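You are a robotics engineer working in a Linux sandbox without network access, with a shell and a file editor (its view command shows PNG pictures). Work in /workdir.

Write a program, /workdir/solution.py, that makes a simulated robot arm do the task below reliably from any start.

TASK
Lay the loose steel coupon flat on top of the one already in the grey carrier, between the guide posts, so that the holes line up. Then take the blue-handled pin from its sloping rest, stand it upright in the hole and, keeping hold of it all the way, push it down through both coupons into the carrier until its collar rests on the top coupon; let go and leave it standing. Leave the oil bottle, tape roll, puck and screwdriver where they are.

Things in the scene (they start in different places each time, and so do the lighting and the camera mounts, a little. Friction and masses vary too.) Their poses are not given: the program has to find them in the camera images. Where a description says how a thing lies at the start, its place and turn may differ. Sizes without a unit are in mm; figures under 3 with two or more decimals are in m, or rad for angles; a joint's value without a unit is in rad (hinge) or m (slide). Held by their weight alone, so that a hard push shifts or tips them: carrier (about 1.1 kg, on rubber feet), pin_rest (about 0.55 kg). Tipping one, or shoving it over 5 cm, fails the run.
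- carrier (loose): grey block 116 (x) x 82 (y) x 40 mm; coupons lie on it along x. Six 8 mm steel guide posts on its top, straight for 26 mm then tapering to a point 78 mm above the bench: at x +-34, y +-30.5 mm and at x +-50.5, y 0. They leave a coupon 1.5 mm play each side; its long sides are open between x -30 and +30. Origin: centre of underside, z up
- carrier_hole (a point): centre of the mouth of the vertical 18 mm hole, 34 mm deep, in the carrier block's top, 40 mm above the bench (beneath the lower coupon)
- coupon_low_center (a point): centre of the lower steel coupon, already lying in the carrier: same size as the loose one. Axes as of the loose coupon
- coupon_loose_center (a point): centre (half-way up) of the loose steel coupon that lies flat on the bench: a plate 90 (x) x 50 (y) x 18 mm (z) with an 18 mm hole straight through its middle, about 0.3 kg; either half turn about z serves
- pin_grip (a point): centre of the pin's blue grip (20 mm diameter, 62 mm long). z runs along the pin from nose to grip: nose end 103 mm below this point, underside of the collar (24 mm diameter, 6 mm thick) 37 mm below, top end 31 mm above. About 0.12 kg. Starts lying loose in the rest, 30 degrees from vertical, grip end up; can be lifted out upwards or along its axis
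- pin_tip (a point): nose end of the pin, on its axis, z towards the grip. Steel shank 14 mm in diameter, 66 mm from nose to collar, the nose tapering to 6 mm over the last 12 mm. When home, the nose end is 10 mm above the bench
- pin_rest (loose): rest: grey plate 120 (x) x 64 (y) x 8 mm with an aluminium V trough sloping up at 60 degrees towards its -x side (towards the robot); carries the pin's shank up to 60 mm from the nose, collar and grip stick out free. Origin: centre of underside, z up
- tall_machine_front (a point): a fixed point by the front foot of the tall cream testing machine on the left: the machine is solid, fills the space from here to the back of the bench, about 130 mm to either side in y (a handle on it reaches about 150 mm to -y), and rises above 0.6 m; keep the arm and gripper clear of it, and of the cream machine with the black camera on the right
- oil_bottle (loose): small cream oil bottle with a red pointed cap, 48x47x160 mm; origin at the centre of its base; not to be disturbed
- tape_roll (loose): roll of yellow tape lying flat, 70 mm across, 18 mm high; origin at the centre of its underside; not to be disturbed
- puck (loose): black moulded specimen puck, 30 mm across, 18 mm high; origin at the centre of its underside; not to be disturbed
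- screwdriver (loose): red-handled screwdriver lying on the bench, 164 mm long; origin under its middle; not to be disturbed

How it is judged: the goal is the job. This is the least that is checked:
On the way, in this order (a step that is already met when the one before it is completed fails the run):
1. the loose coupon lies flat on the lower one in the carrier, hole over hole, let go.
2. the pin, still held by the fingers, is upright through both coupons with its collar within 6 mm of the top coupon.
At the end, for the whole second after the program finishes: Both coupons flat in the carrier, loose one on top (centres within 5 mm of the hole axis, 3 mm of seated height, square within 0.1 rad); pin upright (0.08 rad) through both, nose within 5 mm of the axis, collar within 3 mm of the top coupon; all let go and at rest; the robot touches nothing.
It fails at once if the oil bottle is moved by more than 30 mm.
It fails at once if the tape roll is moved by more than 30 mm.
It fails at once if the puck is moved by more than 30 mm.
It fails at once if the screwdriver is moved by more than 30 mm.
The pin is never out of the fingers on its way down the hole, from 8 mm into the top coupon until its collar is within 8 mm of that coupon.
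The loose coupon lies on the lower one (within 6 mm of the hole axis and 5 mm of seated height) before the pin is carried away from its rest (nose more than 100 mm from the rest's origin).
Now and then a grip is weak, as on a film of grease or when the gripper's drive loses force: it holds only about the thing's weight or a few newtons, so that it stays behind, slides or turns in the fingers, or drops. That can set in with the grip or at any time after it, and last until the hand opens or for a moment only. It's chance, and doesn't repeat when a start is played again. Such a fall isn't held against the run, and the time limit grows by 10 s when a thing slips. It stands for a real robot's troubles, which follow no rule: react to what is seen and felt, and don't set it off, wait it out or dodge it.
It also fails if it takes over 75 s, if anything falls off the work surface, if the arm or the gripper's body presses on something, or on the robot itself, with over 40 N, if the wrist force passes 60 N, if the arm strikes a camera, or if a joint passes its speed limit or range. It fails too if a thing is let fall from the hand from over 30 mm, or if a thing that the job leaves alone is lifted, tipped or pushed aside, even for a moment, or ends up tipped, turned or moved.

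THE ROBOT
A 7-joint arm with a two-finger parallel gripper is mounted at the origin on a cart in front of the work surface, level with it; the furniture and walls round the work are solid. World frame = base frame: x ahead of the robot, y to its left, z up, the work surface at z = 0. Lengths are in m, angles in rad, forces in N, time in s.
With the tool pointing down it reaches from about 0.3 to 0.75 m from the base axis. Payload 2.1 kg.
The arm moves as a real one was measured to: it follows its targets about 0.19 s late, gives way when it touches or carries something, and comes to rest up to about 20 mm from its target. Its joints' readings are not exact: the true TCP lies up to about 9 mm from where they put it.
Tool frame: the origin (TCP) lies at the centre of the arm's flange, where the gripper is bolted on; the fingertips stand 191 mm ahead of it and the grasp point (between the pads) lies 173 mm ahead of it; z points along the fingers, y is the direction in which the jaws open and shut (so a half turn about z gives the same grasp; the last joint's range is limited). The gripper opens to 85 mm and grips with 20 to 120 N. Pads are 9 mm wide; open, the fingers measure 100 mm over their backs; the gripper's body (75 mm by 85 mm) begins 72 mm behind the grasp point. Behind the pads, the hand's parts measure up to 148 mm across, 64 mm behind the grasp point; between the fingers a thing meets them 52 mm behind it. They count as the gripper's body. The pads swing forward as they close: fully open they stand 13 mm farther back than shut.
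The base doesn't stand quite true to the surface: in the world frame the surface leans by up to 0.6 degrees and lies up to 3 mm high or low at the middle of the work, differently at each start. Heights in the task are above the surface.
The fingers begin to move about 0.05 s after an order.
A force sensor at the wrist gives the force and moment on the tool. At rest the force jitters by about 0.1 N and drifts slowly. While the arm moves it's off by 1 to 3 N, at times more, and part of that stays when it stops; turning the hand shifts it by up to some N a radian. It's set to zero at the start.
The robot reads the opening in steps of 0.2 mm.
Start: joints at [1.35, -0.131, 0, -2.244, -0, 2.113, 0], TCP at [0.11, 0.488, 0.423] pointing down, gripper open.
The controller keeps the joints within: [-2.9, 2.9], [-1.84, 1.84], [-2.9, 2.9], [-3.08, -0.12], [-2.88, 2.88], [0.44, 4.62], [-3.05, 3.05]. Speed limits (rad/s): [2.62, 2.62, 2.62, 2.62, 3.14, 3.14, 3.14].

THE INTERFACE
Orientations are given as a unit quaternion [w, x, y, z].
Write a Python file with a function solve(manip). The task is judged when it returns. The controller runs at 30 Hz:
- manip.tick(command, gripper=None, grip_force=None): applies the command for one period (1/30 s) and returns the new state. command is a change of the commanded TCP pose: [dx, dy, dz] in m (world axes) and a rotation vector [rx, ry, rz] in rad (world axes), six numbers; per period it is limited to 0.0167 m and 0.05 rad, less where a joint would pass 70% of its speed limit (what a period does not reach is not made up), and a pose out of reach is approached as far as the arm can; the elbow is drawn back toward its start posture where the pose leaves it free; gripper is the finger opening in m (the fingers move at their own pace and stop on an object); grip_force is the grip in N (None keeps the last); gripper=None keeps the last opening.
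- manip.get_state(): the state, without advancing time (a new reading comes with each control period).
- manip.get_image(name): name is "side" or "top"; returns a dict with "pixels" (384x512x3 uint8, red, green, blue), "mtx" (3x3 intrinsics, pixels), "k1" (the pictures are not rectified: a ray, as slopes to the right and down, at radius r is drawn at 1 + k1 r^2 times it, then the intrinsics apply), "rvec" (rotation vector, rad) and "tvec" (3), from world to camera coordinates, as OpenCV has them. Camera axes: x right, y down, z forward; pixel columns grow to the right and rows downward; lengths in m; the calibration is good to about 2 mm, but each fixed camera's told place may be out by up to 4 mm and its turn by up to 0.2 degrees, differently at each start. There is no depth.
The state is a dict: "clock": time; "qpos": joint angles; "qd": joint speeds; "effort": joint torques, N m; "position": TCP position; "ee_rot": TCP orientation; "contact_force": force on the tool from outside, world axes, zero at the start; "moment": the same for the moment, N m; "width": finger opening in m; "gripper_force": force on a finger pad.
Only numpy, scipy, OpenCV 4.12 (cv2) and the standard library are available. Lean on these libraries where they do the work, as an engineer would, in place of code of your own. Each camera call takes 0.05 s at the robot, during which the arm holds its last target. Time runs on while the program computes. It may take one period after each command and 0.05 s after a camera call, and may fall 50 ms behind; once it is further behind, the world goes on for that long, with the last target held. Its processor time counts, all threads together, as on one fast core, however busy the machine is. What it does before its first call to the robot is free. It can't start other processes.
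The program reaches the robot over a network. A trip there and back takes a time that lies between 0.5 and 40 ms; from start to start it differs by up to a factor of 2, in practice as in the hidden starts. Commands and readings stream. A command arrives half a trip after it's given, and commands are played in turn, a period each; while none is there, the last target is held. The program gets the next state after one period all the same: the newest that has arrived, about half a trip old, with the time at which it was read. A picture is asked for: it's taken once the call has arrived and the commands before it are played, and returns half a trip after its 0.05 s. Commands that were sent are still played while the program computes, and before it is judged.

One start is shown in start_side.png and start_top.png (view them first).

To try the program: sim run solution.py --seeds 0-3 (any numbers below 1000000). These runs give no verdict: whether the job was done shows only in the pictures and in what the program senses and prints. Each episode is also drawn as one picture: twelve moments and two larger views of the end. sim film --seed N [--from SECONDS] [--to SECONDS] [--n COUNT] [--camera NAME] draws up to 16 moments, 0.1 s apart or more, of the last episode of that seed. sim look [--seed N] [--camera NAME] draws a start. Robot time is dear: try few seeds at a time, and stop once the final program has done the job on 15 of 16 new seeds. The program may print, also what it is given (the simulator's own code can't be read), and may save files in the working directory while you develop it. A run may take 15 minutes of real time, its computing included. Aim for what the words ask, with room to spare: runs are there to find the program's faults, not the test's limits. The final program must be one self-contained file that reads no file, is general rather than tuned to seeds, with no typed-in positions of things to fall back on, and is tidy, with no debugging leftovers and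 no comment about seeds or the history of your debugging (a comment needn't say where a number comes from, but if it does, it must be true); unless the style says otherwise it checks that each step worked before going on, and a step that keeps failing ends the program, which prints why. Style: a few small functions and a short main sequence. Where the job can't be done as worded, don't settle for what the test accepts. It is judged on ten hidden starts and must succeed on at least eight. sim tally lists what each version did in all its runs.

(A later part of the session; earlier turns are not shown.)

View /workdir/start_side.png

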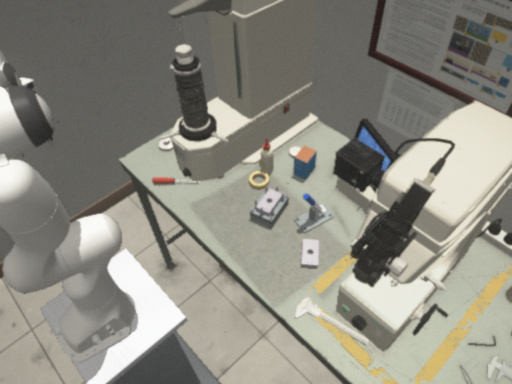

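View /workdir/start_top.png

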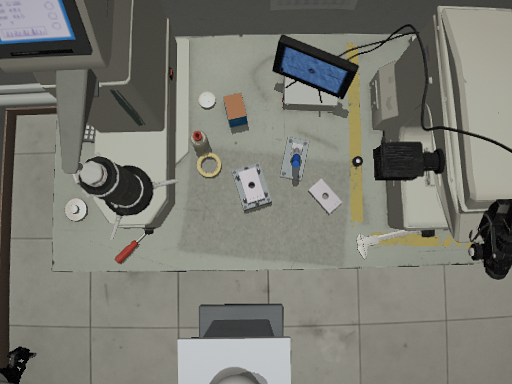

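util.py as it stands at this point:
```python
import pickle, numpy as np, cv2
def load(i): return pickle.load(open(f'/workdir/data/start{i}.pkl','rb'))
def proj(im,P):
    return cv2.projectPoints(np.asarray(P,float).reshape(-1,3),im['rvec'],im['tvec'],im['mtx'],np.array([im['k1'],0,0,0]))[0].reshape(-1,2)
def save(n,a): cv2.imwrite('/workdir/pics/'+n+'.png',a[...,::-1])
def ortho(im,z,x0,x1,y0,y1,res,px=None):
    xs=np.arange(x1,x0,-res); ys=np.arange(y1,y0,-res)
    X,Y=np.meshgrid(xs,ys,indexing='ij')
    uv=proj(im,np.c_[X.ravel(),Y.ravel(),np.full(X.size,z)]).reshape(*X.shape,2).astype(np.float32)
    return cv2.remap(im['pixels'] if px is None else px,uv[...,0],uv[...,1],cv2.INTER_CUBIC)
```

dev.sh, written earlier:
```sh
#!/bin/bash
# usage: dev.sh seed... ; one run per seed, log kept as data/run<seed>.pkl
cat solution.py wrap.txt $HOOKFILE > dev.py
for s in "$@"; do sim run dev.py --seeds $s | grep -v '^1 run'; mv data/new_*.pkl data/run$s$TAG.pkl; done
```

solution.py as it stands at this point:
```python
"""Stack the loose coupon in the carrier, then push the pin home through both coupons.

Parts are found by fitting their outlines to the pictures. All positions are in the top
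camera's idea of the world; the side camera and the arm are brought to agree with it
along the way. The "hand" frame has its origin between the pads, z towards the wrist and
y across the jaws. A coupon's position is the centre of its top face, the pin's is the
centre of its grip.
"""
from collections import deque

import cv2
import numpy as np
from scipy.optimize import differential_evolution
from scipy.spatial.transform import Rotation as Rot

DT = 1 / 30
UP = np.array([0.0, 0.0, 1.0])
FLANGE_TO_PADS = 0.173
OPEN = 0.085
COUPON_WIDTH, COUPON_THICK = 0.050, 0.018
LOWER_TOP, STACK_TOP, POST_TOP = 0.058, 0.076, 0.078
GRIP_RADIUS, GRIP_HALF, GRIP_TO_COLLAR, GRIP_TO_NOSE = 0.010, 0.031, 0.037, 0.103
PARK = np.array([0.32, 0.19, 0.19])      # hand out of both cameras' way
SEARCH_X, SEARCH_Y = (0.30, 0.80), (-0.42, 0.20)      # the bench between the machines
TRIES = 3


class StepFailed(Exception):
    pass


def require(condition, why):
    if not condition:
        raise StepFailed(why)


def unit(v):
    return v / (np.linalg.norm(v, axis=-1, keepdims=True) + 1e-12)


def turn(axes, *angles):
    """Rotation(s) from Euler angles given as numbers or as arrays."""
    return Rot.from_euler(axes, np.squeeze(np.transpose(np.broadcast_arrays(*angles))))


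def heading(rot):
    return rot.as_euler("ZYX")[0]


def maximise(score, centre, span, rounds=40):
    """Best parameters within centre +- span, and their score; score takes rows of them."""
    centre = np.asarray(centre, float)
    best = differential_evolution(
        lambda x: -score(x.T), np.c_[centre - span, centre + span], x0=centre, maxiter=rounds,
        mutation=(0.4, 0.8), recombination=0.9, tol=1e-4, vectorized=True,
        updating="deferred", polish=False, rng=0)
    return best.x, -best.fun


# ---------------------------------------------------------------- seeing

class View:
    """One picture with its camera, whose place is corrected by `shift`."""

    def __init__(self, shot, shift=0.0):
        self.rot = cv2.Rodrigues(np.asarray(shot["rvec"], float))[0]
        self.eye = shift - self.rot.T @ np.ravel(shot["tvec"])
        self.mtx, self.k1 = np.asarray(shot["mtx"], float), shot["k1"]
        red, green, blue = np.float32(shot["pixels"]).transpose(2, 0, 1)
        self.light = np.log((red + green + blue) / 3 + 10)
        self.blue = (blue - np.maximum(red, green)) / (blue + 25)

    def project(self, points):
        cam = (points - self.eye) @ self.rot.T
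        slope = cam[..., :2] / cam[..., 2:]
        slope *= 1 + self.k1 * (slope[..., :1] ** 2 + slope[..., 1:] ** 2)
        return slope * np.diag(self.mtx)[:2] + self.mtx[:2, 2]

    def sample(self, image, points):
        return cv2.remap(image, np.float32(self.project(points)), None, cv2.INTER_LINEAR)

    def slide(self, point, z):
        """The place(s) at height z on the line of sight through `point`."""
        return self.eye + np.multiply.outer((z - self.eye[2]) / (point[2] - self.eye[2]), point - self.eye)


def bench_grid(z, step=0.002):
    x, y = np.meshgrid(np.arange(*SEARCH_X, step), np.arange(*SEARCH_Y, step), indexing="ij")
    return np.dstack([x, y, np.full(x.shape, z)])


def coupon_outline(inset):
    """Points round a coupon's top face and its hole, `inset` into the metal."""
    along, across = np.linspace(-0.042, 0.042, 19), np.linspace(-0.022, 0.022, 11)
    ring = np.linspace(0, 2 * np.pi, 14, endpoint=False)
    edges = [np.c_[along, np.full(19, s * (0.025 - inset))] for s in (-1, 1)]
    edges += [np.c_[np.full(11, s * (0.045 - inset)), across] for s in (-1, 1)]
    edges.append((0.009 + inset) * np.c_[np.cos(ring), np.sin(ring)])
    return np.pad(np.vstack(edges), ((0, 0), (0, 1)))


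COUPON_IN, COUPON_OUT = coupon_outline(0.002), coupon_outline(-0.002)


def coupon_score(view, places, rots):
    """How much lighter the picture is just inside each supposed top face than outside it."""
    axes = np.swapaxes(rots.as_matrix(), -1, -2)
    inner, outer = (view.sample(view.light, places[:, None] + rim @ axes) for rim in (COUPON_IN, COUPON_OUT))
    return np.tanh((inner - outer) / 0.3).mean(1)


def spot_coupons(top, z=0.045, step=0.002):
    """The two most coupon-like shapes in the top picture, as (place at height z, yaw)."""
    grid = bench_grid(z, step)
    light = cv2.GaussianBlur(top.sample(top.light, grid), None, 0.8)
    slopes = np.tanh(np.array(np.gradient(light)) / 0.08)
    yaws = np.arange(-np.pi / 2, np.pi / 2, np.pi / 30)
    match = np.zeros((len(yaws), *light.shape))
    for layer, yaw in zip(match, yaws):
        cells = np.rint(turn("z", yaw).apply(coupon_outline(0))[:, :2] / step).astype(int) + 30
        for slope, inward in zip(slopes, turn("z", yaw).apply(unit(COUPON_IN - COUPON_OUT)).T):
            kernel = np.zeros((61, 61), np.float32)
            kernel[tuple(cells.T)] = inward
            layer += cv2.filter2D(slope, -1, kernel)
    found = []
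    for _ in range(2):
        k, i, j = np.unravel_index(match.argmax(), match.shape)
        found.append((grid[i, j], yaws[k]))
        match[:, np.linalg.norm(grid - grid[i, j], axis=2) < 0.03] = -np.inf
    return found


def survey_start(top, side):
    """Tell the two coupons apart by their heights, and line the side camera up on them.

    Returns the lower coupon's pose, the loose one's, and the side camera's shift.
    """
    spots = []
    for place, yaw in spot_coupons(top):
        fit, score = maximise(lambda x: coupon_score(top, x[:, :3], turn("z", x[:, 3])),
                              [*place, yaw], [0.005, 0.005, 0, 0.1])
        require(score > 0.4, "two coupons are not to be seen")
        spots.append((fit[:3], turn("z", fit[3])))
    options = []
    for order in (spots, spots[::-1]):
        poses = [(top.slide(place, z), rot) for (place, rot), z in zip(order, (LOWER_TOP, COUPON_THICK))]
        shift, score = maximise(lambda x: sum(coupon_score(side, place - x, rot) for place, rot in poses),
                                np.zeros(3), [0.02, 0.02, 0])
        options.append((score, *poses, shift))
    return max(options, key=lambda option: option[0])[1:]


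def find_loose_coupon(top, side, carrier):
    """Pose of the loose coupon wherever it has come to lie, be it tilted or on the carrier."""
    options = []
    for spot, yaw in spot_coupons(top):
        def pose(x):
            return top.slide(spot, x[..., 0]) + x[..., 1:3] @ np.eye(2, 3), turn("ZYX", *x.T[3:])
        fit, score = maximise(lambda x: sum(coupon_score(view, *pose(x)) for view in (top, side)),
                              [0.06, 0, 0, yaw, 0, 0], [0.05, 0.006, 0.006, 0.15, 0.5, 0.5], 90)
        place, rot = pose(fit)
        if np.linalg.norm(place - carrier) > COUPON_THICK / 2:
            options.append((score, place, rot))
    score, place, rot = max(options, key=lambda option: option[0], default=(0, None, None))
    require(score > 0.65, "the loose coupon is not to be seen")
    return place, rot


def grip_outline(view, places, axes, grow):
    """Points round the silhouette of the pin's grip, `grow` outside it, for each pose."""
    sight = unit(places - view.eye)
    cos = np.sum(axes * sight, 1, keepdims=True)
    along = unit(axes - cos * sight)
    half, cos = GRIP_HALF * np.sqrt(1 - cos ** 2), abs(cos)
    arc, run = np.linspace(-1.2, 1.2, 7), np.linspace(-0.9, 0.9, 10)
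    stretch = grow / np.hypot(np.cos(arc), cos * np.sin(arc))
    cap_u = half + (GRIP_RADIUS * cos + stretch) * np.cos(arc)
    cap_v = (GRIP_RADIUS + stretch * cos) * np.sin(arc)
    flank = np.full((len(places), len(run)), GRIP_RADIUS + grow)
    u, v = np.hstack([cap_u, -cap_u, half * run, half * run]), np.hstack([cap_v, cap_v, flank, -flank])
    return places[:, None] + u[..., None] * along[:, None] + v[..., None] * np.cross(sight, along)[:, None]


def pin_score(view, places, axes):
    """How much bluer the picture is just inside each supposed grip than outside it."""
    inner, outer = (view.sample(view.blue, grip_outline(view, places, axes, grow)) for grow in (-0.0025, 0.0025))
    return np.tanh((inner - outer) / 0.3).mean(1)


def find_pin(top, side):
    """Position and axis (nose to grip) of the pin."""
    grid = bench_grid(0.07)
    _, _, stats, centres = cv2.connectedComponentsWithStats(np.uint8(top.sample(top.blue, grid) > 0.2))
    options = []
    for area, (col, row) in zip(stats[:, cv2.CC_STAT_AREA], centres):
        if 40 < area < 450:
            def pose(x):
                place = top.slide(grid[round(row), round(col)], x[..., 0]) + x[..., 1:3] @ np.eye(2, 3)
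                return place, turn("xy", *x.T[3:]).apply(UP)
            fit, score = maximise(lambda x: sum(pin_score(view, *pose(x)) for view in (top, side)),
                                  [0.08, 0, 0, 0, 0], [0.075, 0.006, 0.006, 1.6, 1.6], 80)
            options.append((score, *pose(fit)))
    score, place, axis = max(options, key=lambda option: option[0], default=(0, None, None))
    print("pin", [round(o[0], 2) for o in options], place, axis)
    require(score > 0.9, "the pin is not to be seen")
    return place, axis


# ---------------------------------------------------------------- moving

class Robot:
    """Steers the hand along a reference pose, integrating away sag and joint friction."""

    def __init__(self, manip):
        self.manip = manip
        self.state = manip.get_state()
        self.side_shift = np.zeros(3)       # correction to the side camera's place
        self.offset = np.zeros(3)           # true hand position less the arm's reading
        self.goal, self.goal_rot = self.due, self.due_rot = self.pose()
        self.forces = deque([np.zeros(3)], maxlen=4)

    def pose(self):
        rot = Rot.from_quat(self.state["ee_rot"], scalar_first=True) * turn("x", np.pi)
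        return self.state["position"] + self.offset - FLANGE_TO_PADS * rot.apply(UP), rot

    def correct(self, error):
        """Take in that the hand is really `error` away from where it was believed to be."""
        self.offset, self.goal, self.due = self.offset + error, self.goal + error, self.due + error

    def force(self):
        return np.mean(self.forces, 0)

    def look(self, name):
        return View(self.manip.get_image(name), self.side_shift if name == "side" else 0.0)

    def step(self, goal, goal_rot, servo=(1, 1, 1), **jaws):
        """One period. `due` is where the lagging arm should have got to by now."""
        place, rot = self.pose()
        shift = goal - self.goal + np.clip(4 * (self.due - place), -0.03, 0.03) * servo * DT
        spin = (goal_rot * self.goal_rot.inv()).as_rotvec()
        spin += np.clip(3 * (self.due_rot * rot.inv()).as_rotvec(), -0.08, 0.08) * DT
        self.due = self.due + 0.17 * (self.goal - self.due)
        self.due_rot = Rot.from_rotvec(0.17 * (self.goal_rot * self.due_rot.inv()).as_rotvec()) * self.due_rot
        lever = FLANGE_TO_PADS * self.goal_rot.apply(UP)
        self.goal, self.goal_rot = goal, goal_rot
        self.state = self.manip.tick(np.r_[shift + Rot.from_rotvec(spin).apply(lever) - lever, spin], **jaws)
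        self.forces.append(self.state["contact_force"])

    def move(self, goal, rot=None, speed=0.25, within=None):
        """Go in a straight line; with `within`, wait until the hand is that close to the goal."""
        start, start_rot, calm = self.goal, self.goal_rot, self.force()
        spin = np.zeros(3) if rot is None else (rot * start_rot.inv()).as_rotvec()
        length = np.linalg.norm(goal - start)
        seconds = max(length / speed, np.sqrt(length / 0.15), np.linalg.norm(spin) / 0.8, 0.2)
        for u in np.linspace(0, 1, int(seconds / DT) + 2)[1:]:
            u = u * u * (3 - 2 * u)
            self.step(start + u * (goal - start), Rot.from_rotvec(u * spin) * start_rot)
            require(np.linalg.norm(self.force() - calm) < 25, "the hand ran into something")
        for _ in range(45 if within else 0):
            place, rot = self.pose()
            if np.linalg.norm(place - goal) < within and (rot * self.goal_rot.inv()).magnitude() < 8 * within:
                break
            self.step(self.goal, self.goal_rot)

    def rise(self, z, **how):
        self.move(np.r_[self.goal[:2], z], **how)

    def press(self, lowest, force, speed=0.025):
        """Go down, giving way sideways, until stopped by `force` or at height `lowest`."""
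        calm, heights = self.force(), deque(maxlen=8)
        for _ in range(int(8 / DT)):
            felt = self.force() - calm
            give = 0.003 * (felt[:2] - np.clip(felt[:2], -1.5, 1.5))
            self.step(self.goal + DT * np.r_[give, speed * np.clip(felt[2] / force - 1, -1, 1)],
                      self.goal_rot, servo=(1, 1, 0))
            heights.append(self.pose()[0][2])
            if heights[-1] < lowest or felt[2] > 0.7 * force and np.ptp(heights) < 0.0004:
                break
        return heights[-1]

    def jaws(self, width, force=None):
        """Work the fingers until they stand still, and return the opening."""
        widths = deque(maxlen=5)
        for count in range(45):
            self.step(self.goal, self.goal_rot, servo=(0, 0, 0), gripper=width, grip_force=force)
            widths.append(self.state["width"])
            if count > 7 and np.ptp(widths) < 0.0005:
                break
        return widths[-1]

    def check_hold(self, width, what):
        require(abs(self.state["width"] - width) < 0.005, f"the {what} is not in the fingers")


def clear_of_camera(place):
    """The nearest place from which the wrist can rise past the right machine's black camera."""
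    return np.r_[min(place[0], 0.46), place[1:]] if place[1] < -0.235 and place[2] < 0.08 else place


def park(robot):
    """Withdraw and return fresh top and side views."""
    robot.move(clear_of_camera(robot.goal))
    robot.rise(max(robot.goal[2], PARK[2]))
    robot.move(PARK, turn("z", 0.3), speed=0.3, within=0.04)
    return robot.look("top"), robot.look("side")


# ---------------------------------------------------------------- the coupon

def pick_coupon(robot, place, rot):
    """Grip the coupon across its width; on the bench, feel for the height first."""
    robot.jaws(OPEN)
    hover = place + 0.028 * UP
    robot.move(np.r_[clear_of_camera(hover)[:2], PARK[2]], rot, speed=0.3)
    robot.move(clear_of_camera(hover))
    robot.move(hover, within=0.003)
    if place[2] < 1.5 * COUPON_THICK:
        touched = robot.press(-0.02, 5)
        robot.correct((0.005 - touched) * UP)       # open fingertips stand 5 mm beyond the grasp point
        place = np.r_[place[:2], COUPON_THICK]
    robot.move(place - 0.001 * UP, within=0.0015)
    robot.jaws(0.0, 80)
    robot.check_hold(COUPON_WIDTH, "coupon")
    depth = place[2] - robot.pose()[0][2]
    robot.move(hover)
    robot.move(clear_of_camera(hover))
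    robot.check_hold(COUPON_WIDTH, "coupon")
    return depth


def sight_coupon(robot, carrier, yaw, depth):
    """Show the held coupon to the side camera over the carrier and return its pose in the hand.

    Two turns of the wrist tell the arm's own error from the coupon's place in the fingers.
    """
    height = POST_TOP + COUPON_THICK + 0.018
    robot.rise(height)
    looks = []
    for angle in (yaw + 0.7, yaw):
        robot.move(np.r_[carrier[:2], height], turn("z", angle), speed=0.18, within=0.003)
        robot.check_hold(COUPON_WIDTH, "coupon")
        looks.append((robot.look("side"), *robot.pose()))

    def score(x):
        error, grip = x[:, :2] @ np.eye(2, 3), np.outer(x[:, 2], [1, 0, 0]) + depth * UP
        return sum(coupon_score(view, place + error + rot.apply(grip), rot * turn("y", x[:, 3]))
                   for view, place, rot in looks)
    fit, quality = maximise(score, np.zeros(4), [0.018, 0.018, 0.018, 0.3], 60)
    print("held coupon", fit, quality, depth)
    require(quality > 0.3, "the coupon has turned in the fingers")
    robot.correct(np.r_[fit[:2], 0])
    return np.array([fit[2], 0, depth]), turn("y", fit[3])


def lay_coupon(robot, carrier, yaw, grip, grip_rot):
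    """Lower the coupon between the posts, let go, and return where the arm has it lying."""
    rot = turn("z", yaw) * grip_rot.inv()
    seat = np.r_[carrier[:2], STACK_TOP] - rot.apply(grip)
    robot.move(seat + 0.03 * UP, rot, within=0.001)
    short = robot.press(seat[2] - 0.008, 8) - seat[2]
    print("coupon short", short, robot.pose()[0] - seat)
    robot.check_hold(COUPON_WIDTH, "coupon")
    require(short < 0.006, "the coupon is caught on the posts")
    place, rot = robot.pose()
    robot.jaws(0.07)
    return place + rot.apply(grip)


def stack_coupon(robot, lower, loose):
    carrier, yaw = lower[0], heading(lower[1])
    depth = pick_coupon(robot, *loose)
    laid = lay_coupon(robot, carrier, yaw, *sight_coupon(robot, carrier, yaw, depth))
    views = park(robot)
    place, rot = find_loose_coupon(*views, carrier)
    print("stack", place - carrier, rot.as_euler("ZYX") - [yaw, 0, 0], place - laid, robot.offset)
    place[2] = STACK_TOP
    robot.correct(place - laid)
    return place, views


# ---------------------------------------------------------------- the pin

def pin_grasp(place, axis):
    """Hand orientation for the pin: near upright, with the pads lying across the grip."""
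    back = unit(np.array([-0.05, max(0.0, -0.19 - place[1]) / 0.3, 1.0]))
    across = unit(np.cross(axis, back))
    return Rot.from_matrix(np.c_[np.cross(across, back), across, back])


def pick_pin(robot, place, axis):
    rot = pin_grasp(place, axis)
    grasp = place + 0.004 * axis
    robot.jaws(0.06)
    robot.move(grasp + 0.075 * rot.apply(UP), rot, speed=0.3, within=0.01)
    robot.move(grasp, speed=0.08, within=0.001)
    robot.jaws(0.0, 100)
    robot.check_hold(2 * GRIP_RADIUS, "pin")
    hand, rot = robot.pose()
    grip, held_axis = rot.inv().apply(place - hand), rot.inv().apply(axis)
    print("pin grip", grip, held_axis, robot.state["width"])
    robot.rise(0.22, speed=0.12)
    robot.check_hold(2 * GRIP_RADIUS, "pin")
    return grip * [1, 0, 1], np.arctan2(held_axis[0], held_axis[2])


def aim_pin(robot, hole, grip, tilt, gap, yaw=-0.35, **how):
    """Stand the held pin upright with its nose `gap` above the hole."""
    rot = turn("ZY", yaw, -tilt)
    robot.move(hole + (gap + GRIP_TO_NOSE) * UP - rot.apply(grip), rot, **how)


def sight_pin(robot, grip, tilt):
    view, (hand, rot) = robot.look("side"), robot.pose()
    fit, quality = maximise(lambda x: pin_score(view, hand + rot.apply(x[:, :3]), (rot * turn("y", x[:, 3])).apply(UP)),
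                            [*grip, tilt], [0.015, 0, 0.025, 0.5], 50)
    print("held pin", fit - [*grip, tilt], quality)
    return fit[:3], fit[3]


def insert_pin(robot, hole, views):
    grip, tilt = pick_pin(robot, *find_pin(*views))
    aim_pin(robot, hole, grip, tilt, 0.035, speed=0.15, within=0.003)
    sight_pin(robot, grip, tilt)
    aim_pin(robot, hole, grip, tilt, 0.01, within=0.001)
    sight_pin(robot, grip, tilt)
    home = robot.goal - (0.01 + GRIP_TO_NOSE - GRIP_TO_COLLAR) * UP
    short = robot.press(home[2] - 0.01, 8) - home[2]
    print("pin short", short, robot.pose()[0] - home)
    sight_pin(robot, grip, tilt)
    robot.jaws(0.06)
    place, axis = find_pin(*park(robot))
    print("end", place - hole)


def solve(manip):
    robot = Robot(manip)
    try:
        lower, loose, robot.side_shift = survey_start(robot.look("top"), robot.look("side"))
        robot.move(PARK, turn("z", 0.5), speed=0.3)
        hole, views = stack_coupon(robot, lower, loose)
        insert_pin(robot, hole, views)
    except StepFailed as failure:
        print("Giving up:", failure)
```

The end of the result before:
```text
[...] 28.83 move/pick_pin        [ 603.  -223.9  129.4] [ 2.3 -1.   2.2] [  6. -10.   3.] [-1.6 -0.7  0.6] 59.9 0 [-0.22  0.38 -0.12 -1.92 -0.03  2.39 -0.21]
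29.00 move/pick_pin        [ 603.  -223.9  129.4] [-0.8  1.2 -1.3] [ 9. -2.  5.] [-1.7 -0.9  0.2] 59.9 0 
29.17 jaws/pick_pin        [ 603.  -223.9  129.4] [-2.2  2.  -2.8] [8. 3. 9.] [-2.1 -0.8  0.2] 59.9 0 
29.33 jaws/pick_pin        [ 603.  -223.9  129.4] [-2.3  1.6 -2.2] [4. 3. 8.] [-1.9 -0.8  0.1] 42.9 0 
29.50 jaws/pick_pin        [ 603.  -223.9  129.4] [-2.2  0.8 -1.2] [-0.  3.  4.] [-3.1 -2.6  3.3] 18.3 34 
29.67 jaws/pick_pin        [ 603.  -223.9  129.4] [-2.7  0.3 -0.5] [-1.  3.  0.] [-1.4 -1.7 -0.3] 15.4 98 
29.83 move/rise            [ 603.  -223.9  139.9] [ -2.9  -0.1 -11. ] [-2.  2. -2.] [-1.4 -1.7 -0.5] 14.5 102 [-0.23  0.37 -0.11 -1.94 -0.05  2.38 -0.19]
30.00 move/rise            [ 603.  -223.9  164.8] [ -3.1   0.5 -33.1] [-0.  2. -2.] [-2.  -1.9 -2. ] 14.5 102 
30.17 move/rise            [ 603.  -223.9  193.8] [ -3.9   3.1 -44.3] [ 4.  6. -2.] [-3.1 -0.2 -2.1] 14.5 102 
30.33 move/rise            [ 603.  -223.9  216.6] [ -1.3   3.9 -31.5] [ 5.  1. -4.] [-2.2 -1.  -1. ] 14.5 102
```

```bash
cd /workdir; cat > a3.py <<'E'
import sys; from util import *; from solution import *
T=[]
for a in sys.argv[1:]:
  L=pickle.load(open(f'data/run{a}.pkl','rb'))
  for n,im,s,off,sh,who in L['im']:
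    if who in('solve','park'): continue
    R=Rot.from_quat(s['ee_rot'],scalar_first=True); g=s['position']+R.apply([0,0,.173])+off
    v=View(im,sh if n=='side' else 0.); u,w=v.project(g).astype(int)
    a_=cv2.resize(im['pixels'][w-25:w+40,u-30:u+35],None,fx=6,fy=6,interpolation=cv2.INTER_CUBIC)
    cv2.circle(a_,tuple(((v.project(g)-[u-30,w-25]+.5)*6).astype(int)),2,(255,0,0),-1); cv2.putText(a_,'%s %s %.1f'%(a,who,s['clock']),(3,14),0,.5,(255,255,0)); T.append(a_)
while len(T)%5: T.append(T[0]*0)
save('z',np.vstack([np.hstack(T[k:k+5]) for k in range(0,len(T),5)]))
E
python3 - <<'E'
s=open('solution.py').read()
s=s.replace('''        shift = goal - self.goal + np.clip(4 * (self.due - place), -0.03, 0.03) * servo * DT
        spin = (goal_rot * self.goal_rot.inv()).as_rotvec()
        spin += np.clip(3 * (self.due_rot * rot.inv()).as_rotvec(), -0.08, 0.08) * DT
''','''        shift, spin = goal - self.goal, (goal_rot * self.goal_rot.inv()).as_rotvec()
        haste = np.linalg.norm(self.goal - self.due) / 0.015 + (self.goal_rot * self.due_rot.inv()).magnitude() / 0.06
        gain = 2.5 * DT / (1 + haste ** 2)      # the lag of a fast move is no error to integrate
        shift += gain * np.clip(self.due - place, -0.015, 0.015) * servo
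        spin += gain * np.clip((self.due_rot * rot.inv()).as_rotvec(), -0.04, 0.04)
''')
s=s.replace("robot.jaws(0.0, 80)","robot.jaws(0.0, 60)").replace("robot.jaws(0.0, 100)","robot.jaws(0.0, 60)")
s=s.replace('''        require(abs(self.state["width"] - width) < 0.005,''','''        require(-0.007 < self.state["width"] - width < 0.003,''')
s=s.replace("speed=0.08, within=0.001","speed=0.08, within=0.002").replace("rot, within=0.001)","rot, within=0.002)").replace("0.01, within=0.001","0.02, within=0.002").replace("(0.01 + GRIP_TO_NOSE","(0.02 + GRIP_TO_NOSE").replace("within=0.0015","within=0.002")
open('solution.py','w').write(s)
E
./dev.sh 2 13; python3 a3.py 2 13
```

View /workdir/pics/z.png

```text
seed 2: ran (41.38 s, 1.47 s of it while the program computed)
  peaks (forces smoothed over 0.04 s; joint_speed as a share of its limit): {'wrist_N': 9.4, 'joint_speed': 0.41}
  printed:
    16.7 held coupon [-0.0023  0.004   0.0026  0.0452] 0.5415341854095459 -0.00012069617145453806
    19.1 coupon short 0.0023037465283082537 [-0.0014  0.0005  0.0023]
    22.9 stack [0.0008 0.     0.0189] [-0.0132 -0.0115  0.0778] [ 0.0022 -0.0004 -0.0014] [-0.0023  0.004  -0.0023]
    23.1 pin [np.float64(1.47), np.float64(0.97)] [ 0.5993 -0.2193  0.1218] [-0.4663  0.1271  0.8755]
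    28.3 pin grip [ 0.002  -0.0004 -0.0043] [-0.4226  0.0061  0.9063] 0.017516
    31.0 held pin [-0.0038  0.      0.0028 -0.0317] 0.642208456993103
    32.0 held pin [-0.0035  0.      0.0031 -0.0303] 0.6540666818618774
    36.5 pin short 0.0032926215993635544 [-0.      0.0005  0.0033]
    36.5 held pin [-0.0047  0.      0.005  -0.0527] 0.5058267712593079
    40.0 pin [np.float64(1.5), np.float64(0.98)] [ 0.522  -0.0814  0.1189] [-0.0472 -0.0136  0.9988]
    40.0 end [-0.0006  0.0002  0.0429]
seed 2 drawn, picture: /workdir/pics/film_19_2.png
seed 13: ran (16.92 s, 0.41 s of it while the program computed)
  peaks (forces smoothed over 0.04 s; joint_speed as a share of its limit): {'wrist_N': 9.41, 'joint_speed': 0.36}
  printed:
    15.6 held coupon [-0.008   0.018  -0.0149 -0.1317] 0.2482706606388092 -0.001125635016277899
    15.6 Giving up: the coupon has turned in the fingers
seed 13 drawn, picture: /workdir/pics/film_20_13.png
```

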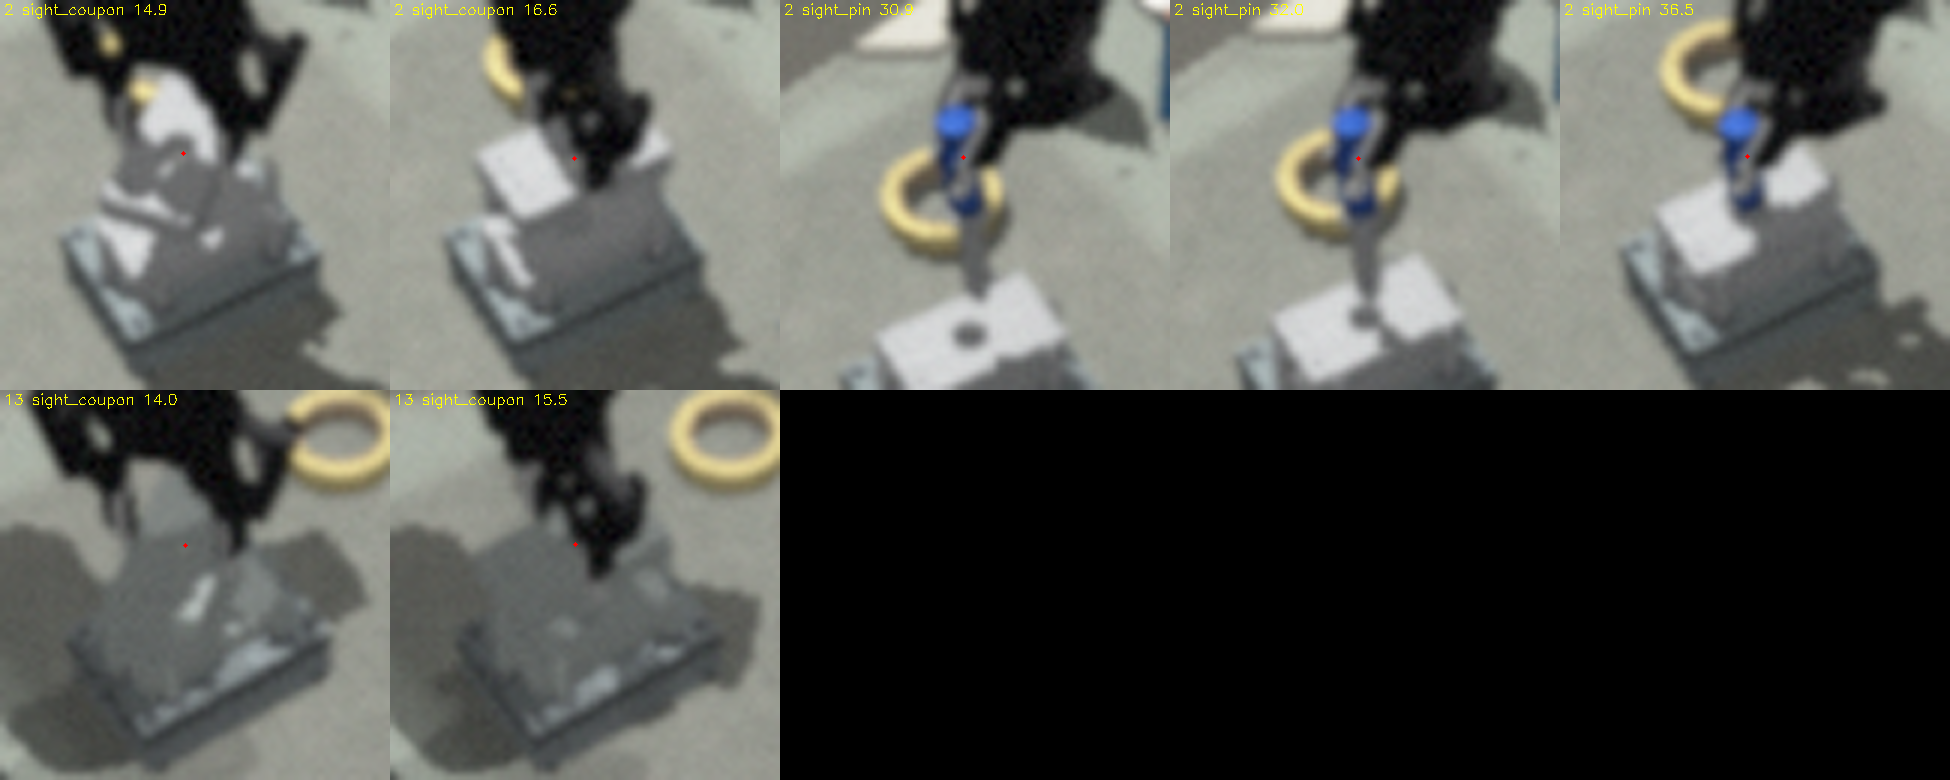

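```bash
cd /workdir; python3 - <<'E'
s=open('solution.py').read()
s=s.replace("    for angle in (yaw + 0.7, yaw):","    sight = carrier - robot.look('side').eye\n    for angle in (np.arctan2(sight[1], sight[0]), yaw):")
s=s.replace('''    depth = place[2] - robot.pose()[0][2]
''','''    depth = place[2] - robot.pose()[0][2]
    print("pick", robot.pose()[1].inv().apply(place - robot.pose()[0]))
''')
open('solution.py','w').write(s)
E
./dev.sh 5 8 11; cat > a4.py <<'E'
import sys; from util import *; from solution import *
T=[]
for a in sys.argv[1:]:
  L=pickle.load(open(f'data/run{a}.pkl','rb'))
  n,im,s,off,sh,who=[i for i in L['im'] if i[5]=='sight_coupon'][1]
  off=L['im'][-1][3]
  R=Rot.from_quat(s['ee_rot'],scalar_first=True)*turn('x',np.pi); g=s['position']-R.apply([0,0,.173])+off
  v=View(im,sh); Y,Z=np.meshgrid(np.arange(.1,-.1,-1/3000),np.arange(.16,-.06,-1/3000))
  P=g+R.apply(np.c_[0*Y.ravel(),Y.ravel(),Z.ravel()]); uv=np.float32(v.project(P)).reshape(*Y.shape,2)
  o=(255*(cv2.remap(im['pixels'],uv,None,cv2.INTER_CUBIC)/255)**.6).astype(np.uint8)
  o[::60,::6]=(255,0,0); o[::6,::60]=(255,0,0); T.append(o); print(a,off)
while len(T)%3: T.append(T[0]*0)
save('z',np.vstack([np.hstack(T[k:k+3]) for k in range(0,len(T),3)]))
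E
python3 a4.py 5 8 11
```

View /workdir/pics/z.png

```text
seed 5: ran (21.02 s, 0.34 s of it while the program computed)
  peaks (forces smoothed over 0.04 s; joint_speed as a share of its limit): {'wrist_N': 9.65, 'joint_speed': 0.37}
  printed:
    10.6 pick [ 0.0007 -0.     -0.0001]
    16.9 held coupon [-0.0054  0.0023  0.0105 -0.1676] 0.7445498704910278 -0.00012571970512416722
    19.7 coupon short 0.006446244090281758 [ 0.0042 -0.0001  0.0064]
    19.7 Giving up: the coupon is caught on the posts
seed 5 drawn, picture: /workdir/pics/film_21_5.png
seed 8: ran (20.05 s, 0.33 s of it while the program computed)
  peaks (forces smoothed over 0.04 s; joint_speed as a share of its limit): {'wrist_N': 11.24, 'joint_speed': 0.36}
  printed:
    11.3 pick [ 0.0033 -0.0008 -0.0004]
    16.6 held coupon [-0.0004  0.0122 -0.0025  0.0243] 0.400007426738739 -0.00042299399855168576
    18.7 coupon short 0.02107649444844309 [0.0017 0.0004 0.0211]
    18.7 Giving up: the coupon is caught on the posts
seed 8 drawn, picture: /workdir/pics/film_22_8.png
seed 11: ran (40.32 s, 1.36 s of it while the program computed)
  peaks (forces smoothed over 0.04 s; joint_speed as a share of its limit): {'wrist_N': 15.66, 'joint_speed': 0.38}
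  printed:
    11.3 pick [ 0.0019 -0.0006 -0.001 ]
    17.1 held coupon [-0.0115  0.0008  0.0127 -0.0168] 0.992805004119873 -0.0010566686608140426
    19.4 coupon short -0.0005364213007685581 [ 0.0036  0.0005 -0.0005]
    22.9 stack [0.002  0.0005 0.0182] [ 0.0047 -0.0396  0.1003] [-0.0015  0.      0.0008] [-0.0115  0.0008 -0.0006]
    23.1 pin [np.float64(1.46), np.float64(0.92)] [ 0.5703 -0.2561  0.1237] [-0.4943  0.094   0.8642]
    27.1 pin grip [0.0011 0.0014 0.0001] [-0.4624 -0.0006  0.8867] 0.017365000000000002
    30.7 held pin [-0.0039  0.      0.0039 -0.0051] 0.493144154548645
    31.8 held pin [-0.0045  0.      0.0033 -0.0029] 0.4733496308326721
    35.8 pin short 0.0009544655801949353 [-0.0001 -0.0001  0.001 ]
    35.9 held pin [-0.0055  0.      0.0048 -0.0165] 0.4253748059272766
    39.0 pin [np.float64(1.4), np.float64(0.93)] [0.4779 0.0359 0.1166] [-0.0613 -0.037   0.9974]
    39.0 end [-0.0008  0.0009  0.0406]
seed 11 drawn, picture: /workdir/pics/film_23_11.png
5 [ 0.          0.         -0.00225534]
8 [ 0.          0.         -0.00469519]
11 [-1.29931238e-02  8.89084879e-04 -8.39883279e-05]
```

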